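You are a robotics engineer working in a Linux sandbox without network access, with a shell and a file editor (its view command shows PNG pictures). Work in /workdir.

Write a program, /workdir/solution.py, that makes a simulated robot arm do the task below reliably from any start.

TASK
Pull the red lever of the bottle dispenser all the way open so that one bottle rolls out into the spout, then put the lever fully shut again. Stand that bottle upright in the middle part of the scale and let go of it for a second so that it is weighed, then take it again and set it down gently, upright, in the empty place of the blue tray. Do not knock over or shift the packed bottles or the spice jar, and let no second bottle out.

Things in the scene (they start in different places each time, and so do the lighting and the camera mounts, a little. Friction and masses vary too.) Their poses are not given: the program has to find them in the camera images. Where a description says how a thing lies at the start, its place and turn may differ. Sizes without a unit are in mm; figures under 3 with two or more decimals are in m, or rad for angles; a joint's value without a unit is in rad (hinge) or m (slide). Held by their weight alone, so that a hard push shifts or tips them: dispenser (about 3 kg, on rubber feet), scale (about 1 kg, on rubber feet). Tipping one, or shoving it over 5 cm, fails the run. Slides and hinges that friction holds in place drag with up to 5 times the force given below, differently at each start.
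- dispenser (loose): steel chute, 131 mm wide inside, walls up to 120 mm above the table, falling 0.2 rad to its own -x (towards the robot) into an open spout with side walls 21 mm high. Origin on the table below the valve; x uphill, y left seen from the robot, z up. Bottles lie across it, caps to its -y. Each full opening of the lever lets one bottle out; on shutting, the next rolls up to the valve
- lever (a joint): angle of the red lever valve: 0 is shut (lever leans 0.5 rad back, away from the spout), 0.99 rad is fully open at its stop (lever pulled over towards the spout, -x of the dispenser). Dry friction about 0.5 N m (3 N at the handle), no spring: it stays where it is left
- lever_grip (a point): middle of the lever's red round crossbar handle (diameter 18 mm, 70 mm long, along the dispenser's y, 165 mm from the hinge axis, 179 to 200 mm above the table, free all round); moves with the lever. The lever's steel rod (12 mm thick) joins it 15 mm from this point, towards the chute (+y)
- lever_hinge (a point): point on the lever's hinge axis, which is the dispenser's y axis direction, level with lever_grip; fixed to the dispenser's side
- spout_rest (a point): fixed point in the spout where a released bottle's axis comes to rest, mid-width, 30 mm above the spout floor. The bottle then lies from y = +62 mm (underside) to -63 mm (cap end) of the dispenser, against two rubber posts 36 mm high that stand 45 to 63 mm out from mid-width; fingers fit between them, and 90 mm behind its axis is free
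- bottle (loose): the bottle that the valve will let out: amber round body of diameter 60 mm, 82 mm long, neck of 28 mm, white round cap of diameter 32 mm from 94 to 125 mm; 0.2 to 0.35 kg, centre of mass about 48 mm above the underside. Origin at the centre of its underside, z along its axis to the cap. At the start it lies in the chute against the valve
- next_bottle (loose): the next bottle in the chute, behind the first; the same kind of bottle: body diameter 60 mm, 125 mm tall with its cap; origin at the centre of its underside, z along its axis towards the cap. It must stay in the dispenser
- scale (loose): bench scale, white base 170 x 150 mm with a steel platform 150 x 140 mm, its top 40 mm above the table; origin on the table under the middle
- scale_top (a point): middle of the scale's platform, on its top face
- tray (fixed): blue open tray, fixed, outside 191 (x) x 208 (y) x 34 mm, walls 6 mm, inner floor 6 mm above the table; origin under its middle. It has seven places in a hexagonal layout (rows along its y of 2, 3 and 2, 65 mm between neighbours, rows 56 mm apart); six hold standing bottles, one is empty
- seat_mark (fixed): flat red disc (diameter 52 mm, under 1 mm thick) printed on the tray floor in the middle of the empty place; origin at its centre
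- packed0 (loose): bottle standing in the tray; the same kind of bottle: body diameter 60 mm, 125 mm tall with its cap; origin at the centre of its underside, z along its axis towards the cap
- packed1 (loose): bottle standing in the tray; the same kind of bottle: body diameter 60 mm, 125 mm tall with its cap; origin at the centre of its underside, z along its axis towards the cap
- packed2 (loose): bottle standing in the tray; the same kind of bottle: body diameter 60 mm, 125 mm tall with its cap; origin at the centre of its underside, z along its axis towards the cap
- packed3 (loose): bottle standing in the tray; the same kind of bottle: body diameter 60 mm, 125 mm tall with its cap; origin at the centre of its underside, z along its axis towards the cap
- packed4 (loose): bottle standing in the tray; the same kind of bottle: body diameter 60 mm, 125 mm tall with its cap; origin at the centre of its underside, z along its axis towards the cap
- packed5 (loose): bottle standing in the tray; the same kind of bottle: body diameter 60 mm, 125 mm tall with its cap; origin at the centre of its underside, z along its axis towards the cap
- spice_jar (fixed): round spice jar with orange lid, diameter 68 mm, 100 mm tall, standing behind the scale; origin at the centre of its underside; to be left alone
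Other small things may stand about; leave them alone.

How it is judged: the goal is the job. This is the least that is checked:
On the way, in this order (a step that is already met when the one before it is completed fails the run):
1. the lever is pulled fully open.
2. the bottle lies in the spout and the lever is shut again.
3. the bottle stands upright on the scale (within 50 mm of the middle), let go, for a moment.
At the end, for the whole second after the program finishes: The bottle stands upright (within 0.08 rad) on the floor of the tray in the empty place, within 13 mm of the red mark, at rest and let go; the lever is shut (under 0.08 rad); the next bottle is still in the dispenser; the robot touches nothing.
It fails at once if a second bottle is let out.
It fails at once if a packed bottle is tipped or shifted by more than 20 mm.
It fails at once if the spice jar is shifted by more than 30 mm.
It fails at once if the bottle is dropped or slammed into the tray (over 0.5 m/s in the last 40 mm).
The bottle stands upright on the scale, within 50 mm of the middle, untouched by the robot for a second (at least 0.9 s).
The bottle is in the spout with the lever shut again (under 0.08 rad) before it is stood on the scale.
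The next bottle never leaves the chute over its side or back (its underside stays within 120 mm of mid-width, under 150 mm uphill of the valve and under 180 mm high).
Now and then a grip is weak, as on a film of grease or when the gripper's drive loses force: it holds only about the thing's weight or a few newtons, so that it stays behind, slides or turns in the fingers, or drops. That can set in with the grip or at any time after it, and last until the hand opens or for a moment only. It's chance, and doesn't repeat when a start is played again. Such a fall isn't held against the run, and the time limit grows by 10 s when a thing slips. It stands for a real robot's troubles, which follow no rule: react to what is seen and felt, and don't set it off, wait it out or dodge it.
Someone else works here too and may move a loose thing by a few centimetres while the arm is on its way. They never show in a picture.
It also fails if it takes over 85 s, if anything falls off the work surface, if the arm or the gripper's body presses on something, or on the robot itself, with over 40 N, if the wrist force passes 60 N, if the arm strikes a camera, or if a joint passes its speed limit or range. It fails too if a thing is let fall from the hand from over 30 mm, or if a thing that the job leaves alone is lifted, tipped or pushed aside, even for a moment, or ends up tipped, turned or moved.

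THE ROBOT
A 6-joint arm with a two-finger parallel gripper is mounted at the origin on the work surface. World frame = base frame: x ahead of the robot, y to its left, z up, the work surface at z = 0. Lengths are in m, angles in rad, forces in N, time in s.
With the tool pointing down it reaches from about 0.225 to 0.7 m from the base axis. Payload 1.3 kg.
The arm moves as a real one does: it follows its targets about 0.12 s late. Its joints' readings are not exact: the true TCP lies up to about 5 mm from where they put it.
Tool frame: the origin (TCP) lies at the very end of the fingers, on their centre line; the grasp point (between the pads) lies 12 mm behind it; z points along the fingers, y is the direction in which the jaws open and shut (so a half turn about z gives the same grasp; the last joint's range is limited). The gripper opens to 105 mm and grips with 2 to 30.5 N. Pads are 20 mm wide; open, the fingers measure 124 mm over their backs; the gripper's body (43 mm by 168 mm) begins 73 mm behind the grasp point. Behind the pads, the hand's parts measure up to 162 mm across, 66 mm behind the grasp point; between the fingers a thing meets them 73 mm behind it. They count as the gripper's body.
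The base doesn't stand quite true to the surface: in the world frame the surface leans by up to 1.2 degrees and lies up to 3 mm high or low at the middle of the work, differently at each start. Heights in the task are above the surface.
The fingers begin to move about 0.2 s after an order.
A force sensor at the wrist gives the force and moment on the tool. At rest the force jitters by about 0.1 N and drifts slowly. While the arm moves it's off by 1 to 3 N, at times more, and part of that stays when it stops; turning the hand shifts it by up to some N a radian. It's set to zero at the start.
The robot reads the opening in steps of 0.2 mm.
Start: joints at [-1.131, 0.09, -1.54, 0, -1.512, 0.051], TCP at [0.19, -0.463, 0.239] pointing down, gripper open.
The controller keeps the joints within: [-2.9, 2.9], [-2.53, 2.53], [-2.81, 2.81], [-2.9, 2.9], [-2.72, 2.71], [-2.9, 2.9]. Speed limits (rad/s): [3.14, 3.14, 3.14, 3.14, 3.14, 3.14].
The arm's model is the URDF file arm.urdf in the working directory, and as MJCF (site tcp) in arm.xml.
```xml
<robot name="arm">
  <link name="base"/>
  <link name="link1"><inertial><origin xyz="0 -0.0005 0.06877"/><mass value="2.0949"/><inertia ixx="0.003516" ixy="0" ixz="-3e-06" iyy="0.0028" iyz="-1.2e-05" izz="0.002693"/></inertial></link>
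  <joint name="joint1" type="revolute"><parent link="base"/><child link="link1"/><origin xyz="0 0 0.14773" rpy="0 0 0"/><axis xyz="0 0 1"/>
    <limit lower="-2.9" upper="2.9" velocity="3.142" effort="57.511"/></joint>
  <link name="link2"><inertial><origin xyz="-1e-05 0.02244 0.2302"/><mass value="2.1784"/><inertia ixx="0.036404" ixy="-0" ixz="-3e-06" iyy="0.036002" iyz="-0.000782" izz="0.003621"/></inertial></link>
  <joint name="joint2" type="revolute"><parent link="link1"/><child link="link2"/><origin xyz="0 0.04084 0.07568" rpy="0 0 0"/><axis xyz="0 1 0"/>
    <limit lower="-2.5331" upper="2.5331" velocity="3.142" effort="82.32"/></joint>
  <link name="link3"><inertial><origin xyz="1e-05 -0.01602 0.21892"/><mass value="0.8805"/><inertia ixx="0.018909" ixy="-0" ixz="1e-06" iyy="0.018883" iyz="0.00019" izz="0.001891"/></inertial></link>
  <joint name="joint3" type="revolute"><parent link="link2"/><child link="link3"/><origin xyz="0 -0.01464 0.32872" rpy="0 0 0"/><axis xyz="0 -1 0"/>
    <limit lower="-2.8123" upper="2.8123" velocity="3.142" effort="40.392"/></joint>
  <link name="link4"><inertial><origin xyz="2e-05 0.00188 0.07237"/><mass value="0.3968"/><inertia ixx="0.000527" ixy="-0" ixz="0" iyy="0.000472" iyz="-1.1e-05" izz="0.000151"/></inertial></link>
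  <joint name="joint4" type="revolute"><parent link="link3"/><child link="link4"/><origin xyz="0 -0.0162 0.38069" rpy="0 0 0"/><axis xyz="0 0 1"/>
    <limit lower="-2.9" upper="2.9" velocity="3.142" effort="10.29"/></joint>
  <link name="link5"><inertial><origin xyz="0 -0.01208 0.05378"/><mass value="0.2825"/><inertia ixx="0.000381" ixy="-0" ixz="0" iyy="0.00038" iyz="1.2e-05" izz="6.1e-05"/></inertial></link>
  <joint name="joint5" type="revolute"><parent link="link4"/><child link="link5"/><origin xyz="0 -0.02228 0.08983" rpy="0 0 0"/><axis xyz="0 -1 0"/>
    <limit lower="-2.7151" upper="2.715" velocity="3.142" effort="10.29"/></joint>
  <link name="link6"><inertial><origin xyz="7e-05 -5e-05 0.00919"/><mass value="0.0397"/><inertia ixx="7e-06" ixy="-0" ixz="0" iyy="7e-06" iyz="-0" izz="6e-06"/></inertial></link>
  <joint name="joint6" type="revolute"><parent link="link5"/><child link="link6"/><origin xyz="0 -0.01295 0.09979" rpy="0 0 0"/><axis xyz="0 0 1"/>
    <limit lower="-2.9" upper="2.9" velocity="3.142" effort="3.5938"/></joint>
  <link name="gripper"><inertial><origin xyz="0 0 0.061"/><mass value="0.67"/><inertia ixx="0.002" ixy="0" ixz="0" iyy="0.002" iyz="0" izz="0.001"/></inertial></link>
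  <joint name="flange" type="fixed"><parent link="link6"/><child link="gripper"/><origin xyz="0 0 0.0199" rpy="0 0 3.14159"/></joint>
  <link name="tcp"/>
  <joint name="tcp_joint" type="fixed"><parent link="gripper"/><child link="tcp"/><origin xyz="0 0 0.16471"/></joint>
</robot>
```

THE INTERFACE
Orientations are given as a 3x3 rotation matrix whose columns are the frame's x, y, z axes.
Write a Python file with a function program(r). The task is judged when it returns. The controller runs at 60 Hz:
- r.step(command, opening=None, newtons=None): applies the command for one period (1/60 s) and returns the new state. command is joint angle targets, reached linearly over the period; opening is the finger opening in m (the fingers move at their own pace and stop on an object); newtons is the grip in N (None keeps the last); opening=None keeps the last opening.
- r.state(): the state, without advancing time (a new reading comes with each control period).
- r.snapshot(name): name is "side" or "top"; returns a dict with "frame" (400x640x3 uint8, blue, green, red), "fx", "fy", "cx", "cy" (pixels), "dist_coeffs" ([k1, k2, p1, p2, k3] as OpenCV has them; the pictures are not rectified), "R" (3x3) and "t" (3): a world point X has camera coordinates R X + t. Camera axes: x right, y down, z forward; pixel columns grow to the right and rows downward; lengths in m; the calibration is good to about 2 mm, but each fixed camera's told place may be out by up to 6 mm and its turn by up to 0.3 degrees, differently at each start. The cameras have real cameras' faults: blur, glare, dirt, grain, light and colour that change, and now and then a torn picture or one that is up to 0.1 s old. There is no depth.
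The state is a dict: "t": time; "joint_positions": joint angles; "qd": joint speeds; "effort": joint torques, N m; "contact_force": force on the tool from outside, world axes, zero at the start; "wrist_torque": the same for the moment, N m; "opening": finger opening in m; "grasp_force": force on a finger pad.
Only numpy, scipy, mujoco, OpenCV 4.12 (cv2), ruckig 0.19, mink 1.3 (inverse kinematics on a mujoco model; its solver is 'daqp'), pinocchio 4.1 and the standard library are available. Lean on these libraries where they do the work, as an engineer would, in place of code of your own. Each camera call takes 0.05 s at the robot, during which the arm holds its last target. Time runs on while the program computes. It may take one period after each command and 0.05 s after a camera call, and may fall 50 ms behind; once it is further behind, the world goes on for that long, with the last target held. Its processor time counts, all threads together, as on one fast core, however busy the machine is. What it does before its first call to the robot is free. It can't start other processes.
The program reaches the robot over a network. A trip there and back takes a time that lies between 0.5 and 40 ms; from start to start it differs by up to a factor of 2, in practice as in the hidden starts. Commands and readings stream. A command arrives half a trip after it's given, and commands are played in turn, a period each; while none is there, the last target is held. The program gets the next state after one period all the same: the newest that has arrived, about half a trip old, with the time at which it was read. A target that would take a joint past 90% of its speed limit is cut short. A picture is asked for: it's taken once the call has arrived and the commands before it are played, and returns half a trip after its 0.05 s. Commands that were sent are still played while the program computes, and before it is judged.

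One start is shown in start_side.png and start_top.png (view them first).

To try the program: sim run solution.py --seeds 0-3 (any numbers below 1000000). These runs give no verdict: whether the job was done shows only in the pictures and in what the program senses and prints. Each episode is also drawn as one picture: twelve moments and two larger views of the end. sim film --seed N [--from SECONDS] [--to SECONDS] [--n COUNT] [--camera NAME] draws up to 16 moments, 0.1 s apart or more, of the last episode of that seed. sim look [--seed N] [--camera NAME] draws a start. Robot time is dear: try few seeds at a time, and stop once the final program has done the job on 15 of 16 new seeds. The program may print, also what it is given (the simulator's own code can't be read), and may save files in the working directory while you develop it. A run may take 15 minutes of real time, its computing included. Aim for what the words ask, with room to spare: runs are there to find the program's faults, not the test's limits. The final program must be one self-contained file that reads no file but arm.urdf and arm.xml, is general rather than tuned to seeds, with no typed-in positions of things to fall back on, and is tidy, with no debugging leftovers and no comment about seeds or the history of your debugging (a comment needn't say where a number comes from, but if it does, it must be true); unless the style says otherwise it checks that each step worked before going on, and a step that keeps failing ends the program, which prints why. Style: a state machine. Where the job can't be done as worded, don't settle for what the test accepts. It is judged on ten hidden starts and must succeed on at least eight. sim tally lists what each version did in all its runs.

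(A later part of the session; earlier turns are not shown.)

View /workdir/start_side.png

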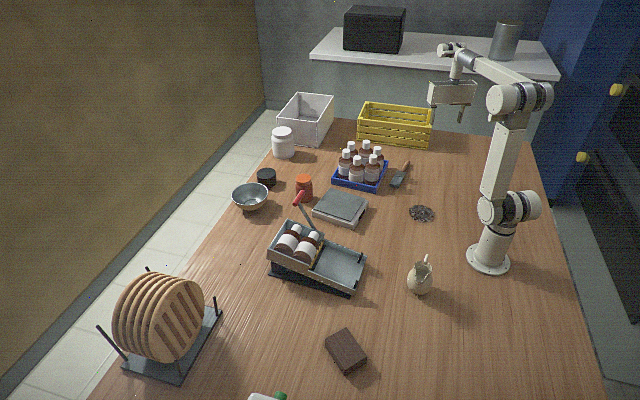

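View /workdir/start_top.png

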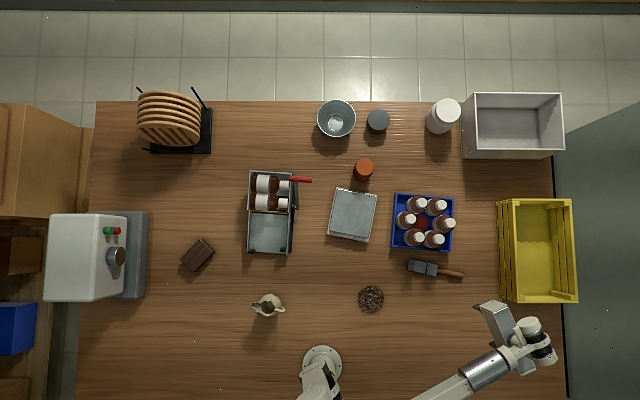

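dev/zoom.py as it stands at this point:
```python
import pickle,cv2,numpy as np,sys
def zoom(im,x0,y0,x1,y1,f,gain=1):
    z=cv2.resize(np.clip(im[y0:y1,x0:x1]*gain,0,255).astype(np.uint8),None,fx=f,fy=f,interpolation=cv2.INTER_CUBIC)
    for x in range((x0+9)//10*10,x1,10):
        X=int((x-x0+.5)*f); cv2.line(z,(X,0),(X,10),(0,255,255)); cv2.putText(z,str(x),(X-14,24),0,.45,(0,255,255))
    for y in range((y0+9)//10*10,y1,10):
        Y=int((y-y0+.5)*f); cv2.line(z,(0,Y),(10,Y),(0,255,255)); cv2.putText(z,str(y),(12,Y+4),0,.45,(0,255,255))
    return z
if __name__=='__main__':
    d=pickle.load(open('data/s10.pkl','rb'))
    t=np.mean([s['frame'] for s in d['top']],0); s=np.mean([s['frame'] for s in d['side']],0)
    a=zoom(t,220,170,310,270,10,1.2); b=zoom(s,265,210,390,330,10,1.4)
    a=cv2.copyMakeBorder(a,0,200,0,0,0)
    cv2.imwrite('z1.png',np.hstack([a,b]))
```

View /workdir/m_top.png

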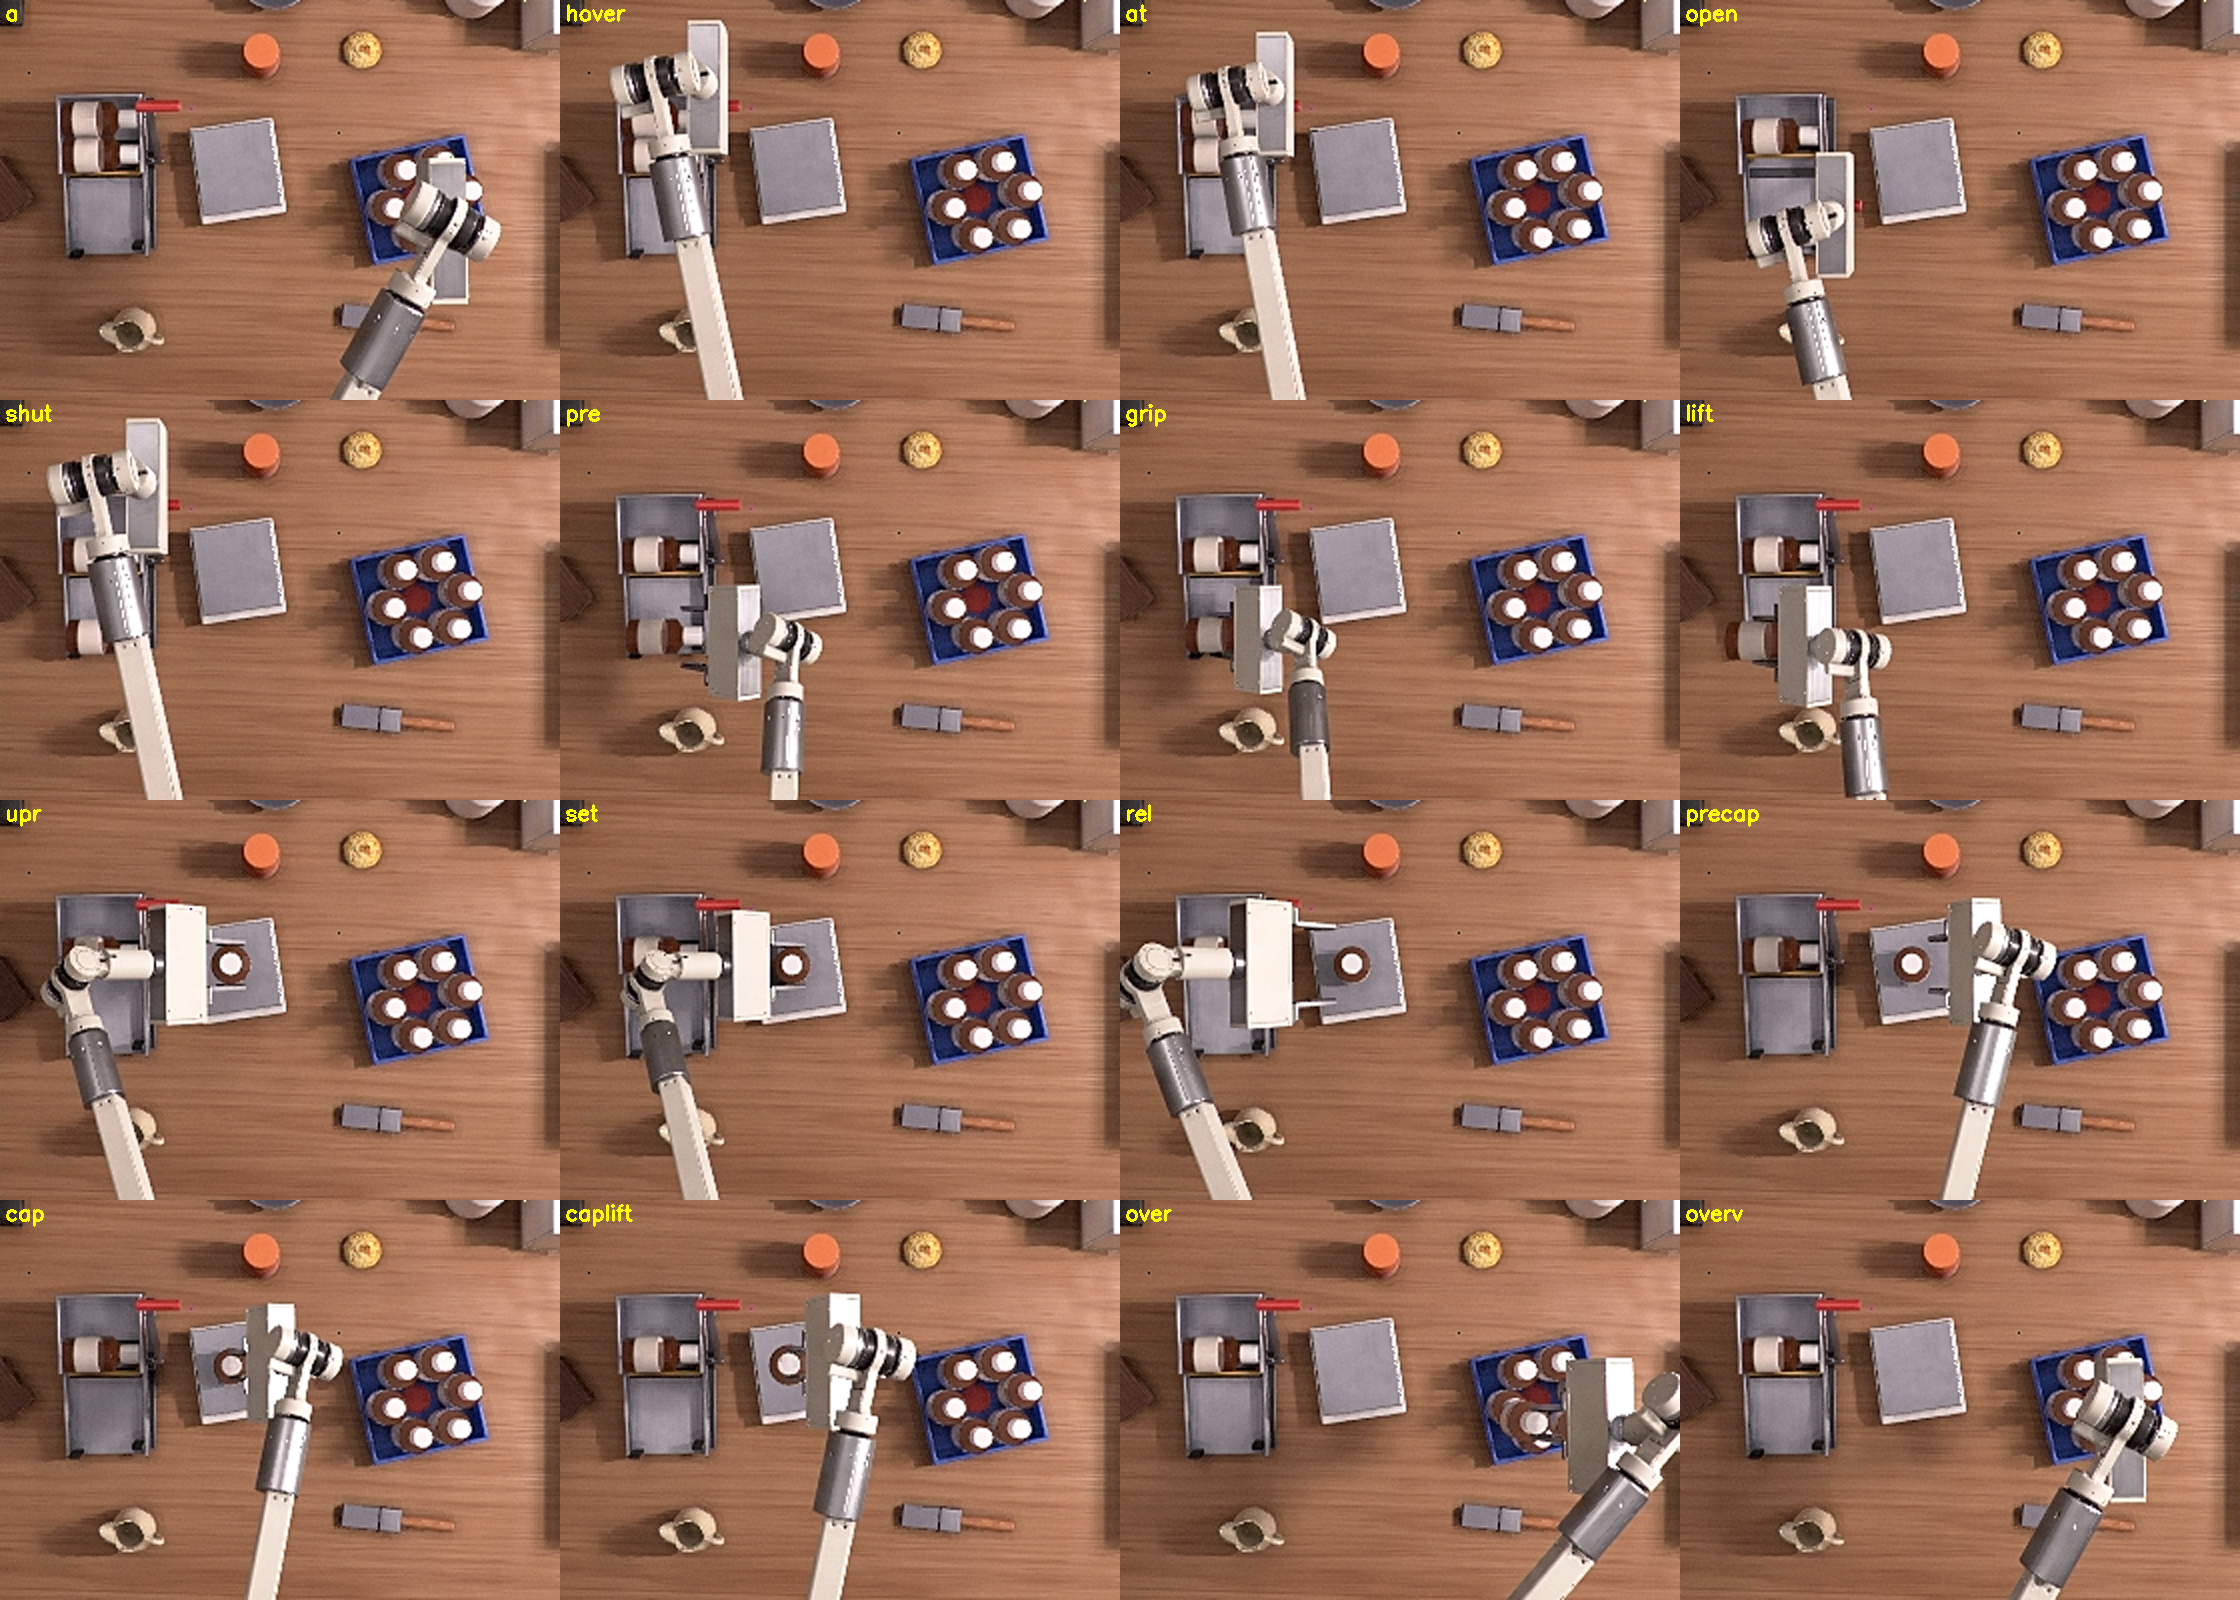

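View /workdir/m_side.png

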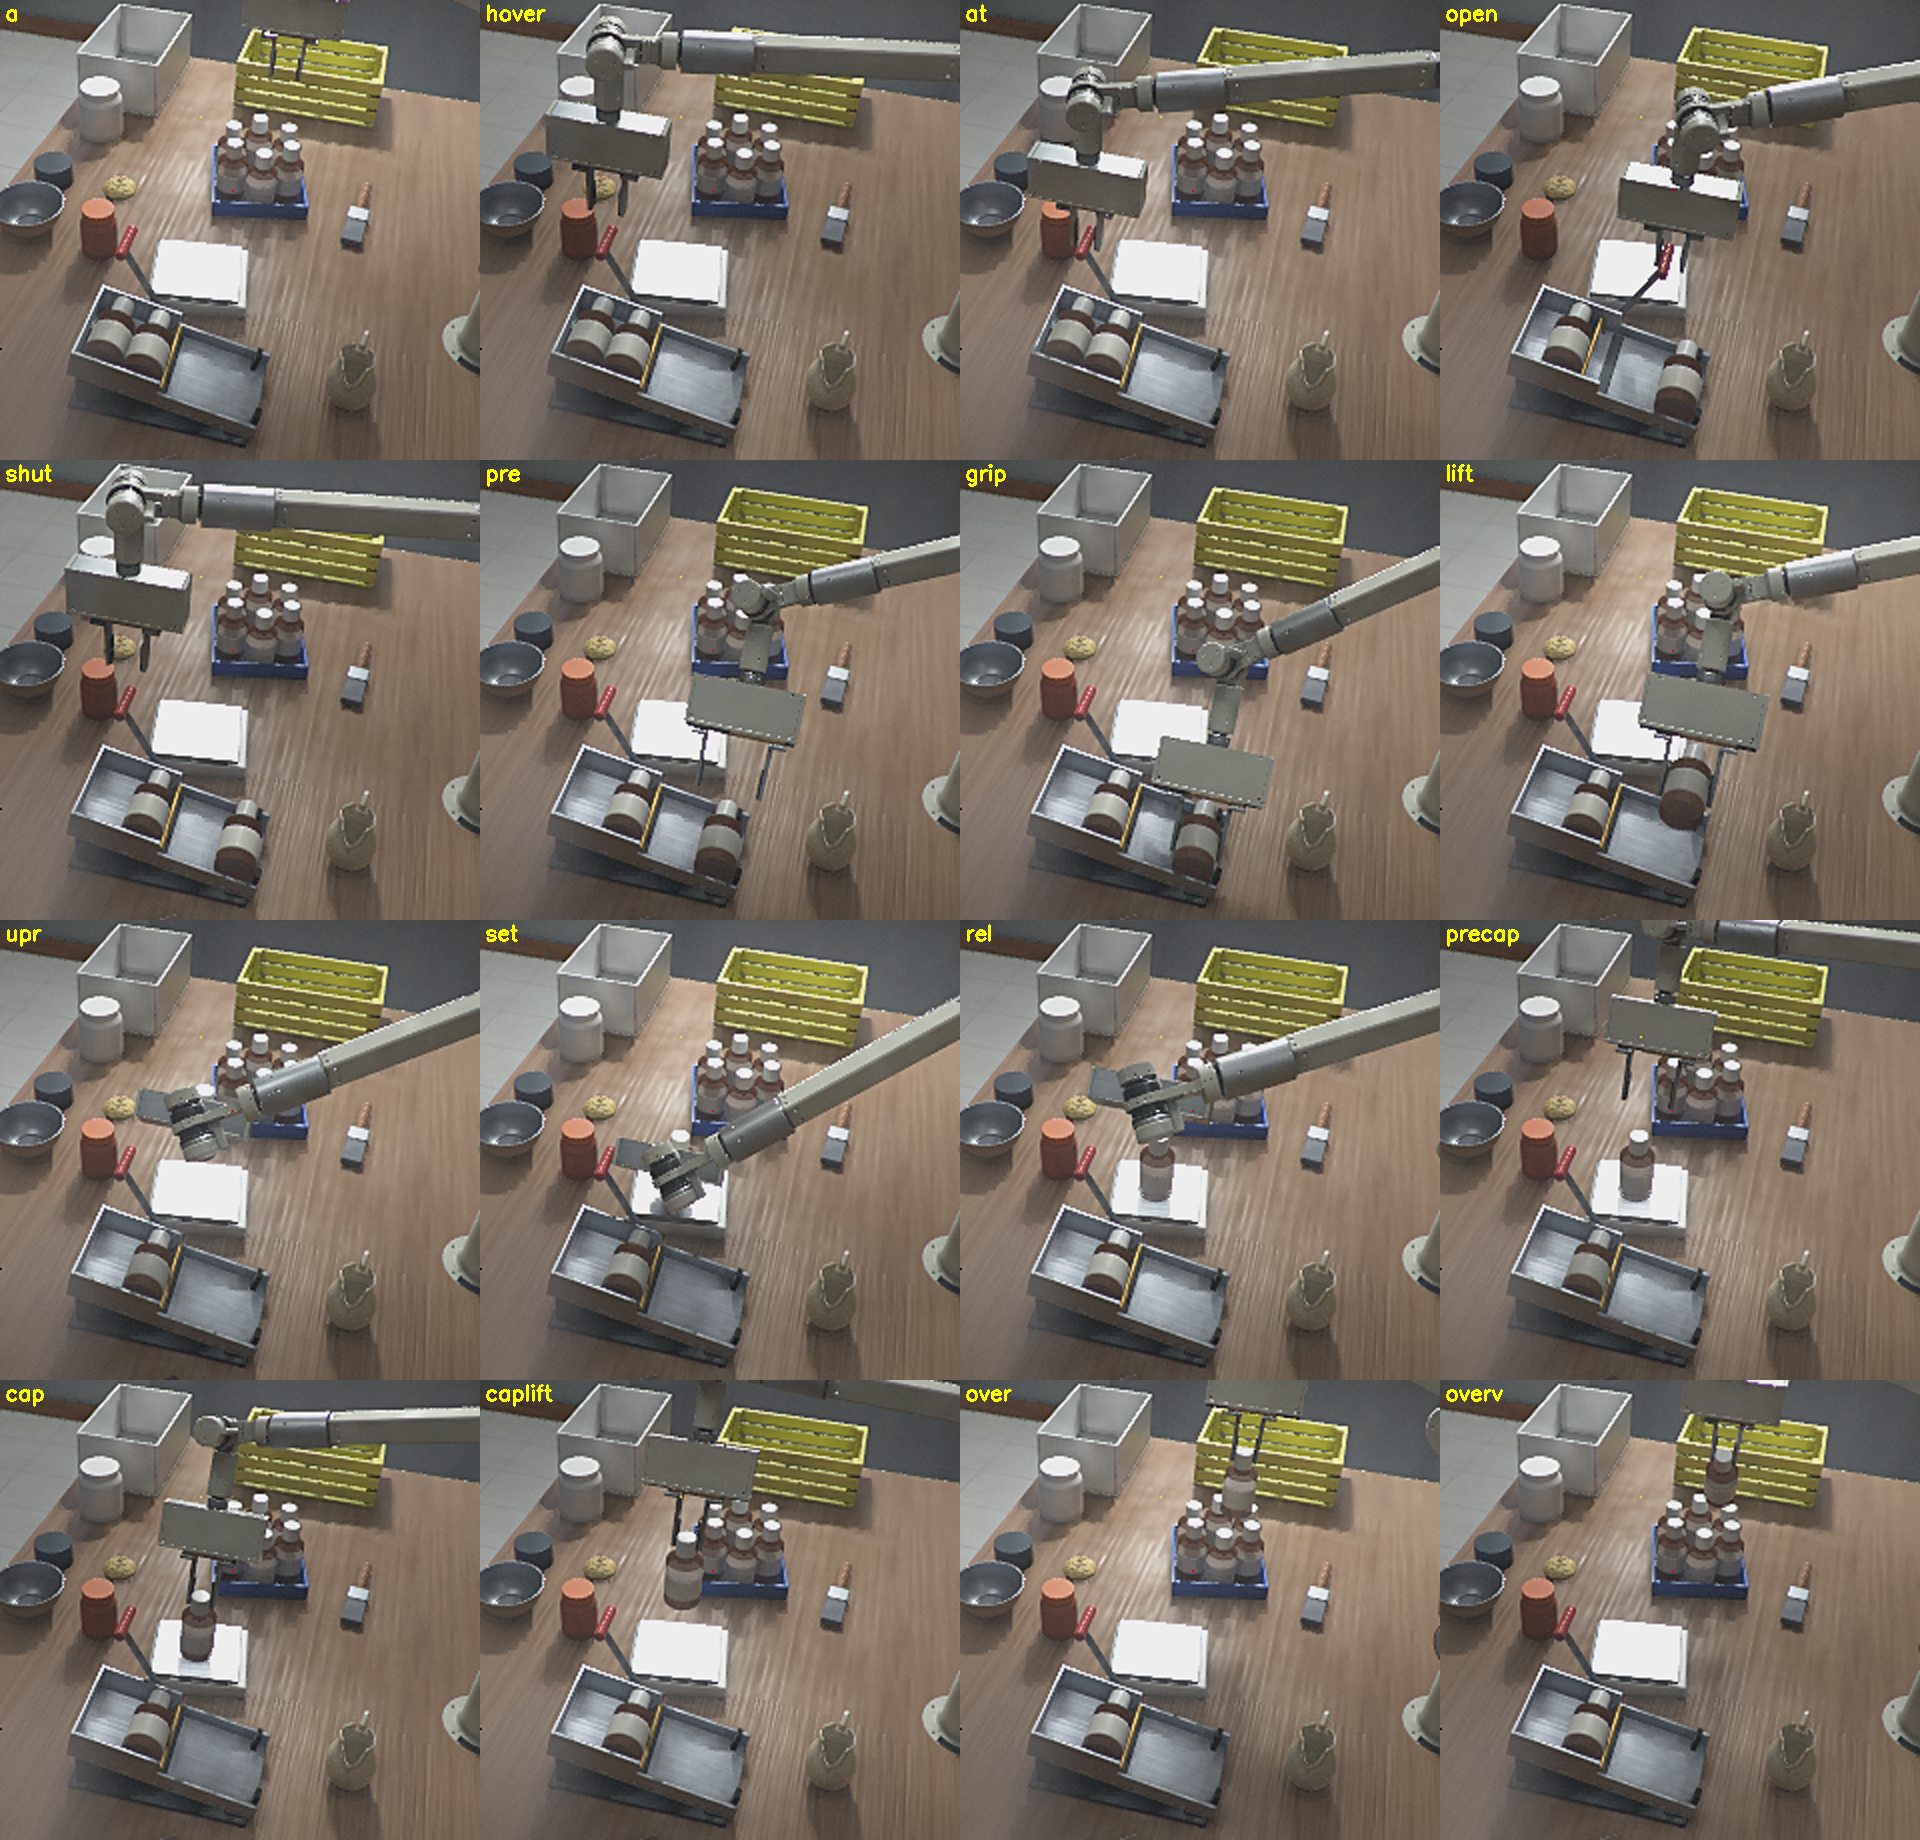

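```bash
cd /workdir; python3 - <<'E'
import mujoco, mink
print(mujoco.__version__); print(mujoco.mj_multiRay.__doc__); print(mujoco.mj_ray.__doc__); print(mujoco.mj_geomDistance.__doc__)
import inspect; print(inspect.signature(mink.solve_ik))
E
cat > dev/z3.py <<'E'
import sys;sys.path.insert(0,'dev')
from zoom import *
log,snaps=pickle.load(open('data/explore.pkl','rb'))
S={t:d for t,s,d in snaps}
av=lambda t,c:np.mean([x['frame'] for x in S[t][c]],0)
a=np.hstack([zoom(av('pre','side'),330,140,420,290,6,1.4),zoom(av('precap','side'),300,100,390,250,6,1.4),zoom(av('hover','side'),255,90,345,240,6,1.4)])
b=np.hstack([zoom(av('rel','top'),195,165,345,265,6),zoom(av('pre','top'),220,205,340,305,6)])
cv2.imwrite('z1.png',np.vstack([a,b]))
E
python3 dev/z3.py
```

View /workdir/z1.png

```text
3.10.0
mj_multiRay(m: mujoco._structs.MjModel, d: mujoco._structs.MjData, pnt: typing.Annotated[numpy.typing.NDArray[numpy.float64], "[3, 1]"], vec: typing.Annotated[numpy.typing.NDArray[numpy.float64], "[m, 1]"], geomgroup: typing.Annotated[numpy.typing.NDArray[numpy.uint8], "[6, 1]"] | None, flg_static: bool, bodyexclude: typing.SupportsInt | typing.SupportsIndex, geomid: typing.Annotated[numpy.typing.NDArray[numpy.int32], "[m, 1]", "flags.writeable"], dist: typing.Annotated[numpy.typing.NDArray[numpy.float64], "[m, 1]", "flags.writeable"], normal: typing.Annotated[numpy.typing.NDArray[numpy.float64], "[m, 1]", "flags.writeable"] | None, nray: typing.SupportsInt | typing.SupportsIndex, cutoff: typing.SupportsFloat | typing.SupportsIndex) -> None

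Intersect multiple rays emanating from a single point, compute normals if given. Similar semantics to mj_ray, but vec, normal and dist are arrays. Geoms further than cutoff are ignored.

mj_ray(m: mujoco._structs.MjModel, d: mujoco._structs.MjData, pnt: typing.Annotated[numpy.typing.NDArray[numpy.float64], "[3, 1]"], vec: typing.Annotated[numpy.typing.NDArray[numpy.float64], "[3, 1]"], geomgroup: typing.Annotated[numpy.typing.NDArray[numpy.uint8], "[6, 1]"] | None, flg_static: bool, bodyexclude: typing.SupportsInt | typing.SupportsIndex, geomid: typing.Annotated[numpy.typing.NDArray[numpy.int32], "[1, 1]", "flags.writeable"] | None, normal: typing.Annotated[numpy.typing.NDArray[numpy.float64], "[3, 1]", "flags.writeable"] | None = None) -> float

Intersect ray (pnt+x*vec, x>=0) with visible geoms, except geoms in bodyexclude. Return distance (x) to nearest surface, or -1 if no intersection. geomgroup, flg_static are as in mjvOption; geomgroup==NULL skips group exclusion.

mj_geomDistance(m: mujoco._structs.MjModel, d: mujoco._structs.MjData, geom1: typing.SupportsInt | typing.SupportsIndex, geom2: typing.SupportsInt | typing.SupportsIndex, distmax: typing.SupportsFloat | typing.SupportsIndex, fromto: typing.Annotated[numpy.typing.NDArray[numpy.float64], "[m, n]", "flags.writeable", "flags.c_contiguous"] | None) -> float

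Return smallest signed distance between two geoms and optionally segment from geom1 to geom2.

(configuration: mink.configuration.Configuration, tasks: Sequence[mink.tasks.task.BaseTask], dt: float, solver: str, damping: float = 1e-12, safety_break: bool = False, limits: Optional[Sequence[mink.limits.limit.Limit]] = None, constraints: Optional[Sequence[mink.tasks.task.Task]] = None, **kwargs) -> numpy.ndarray
```

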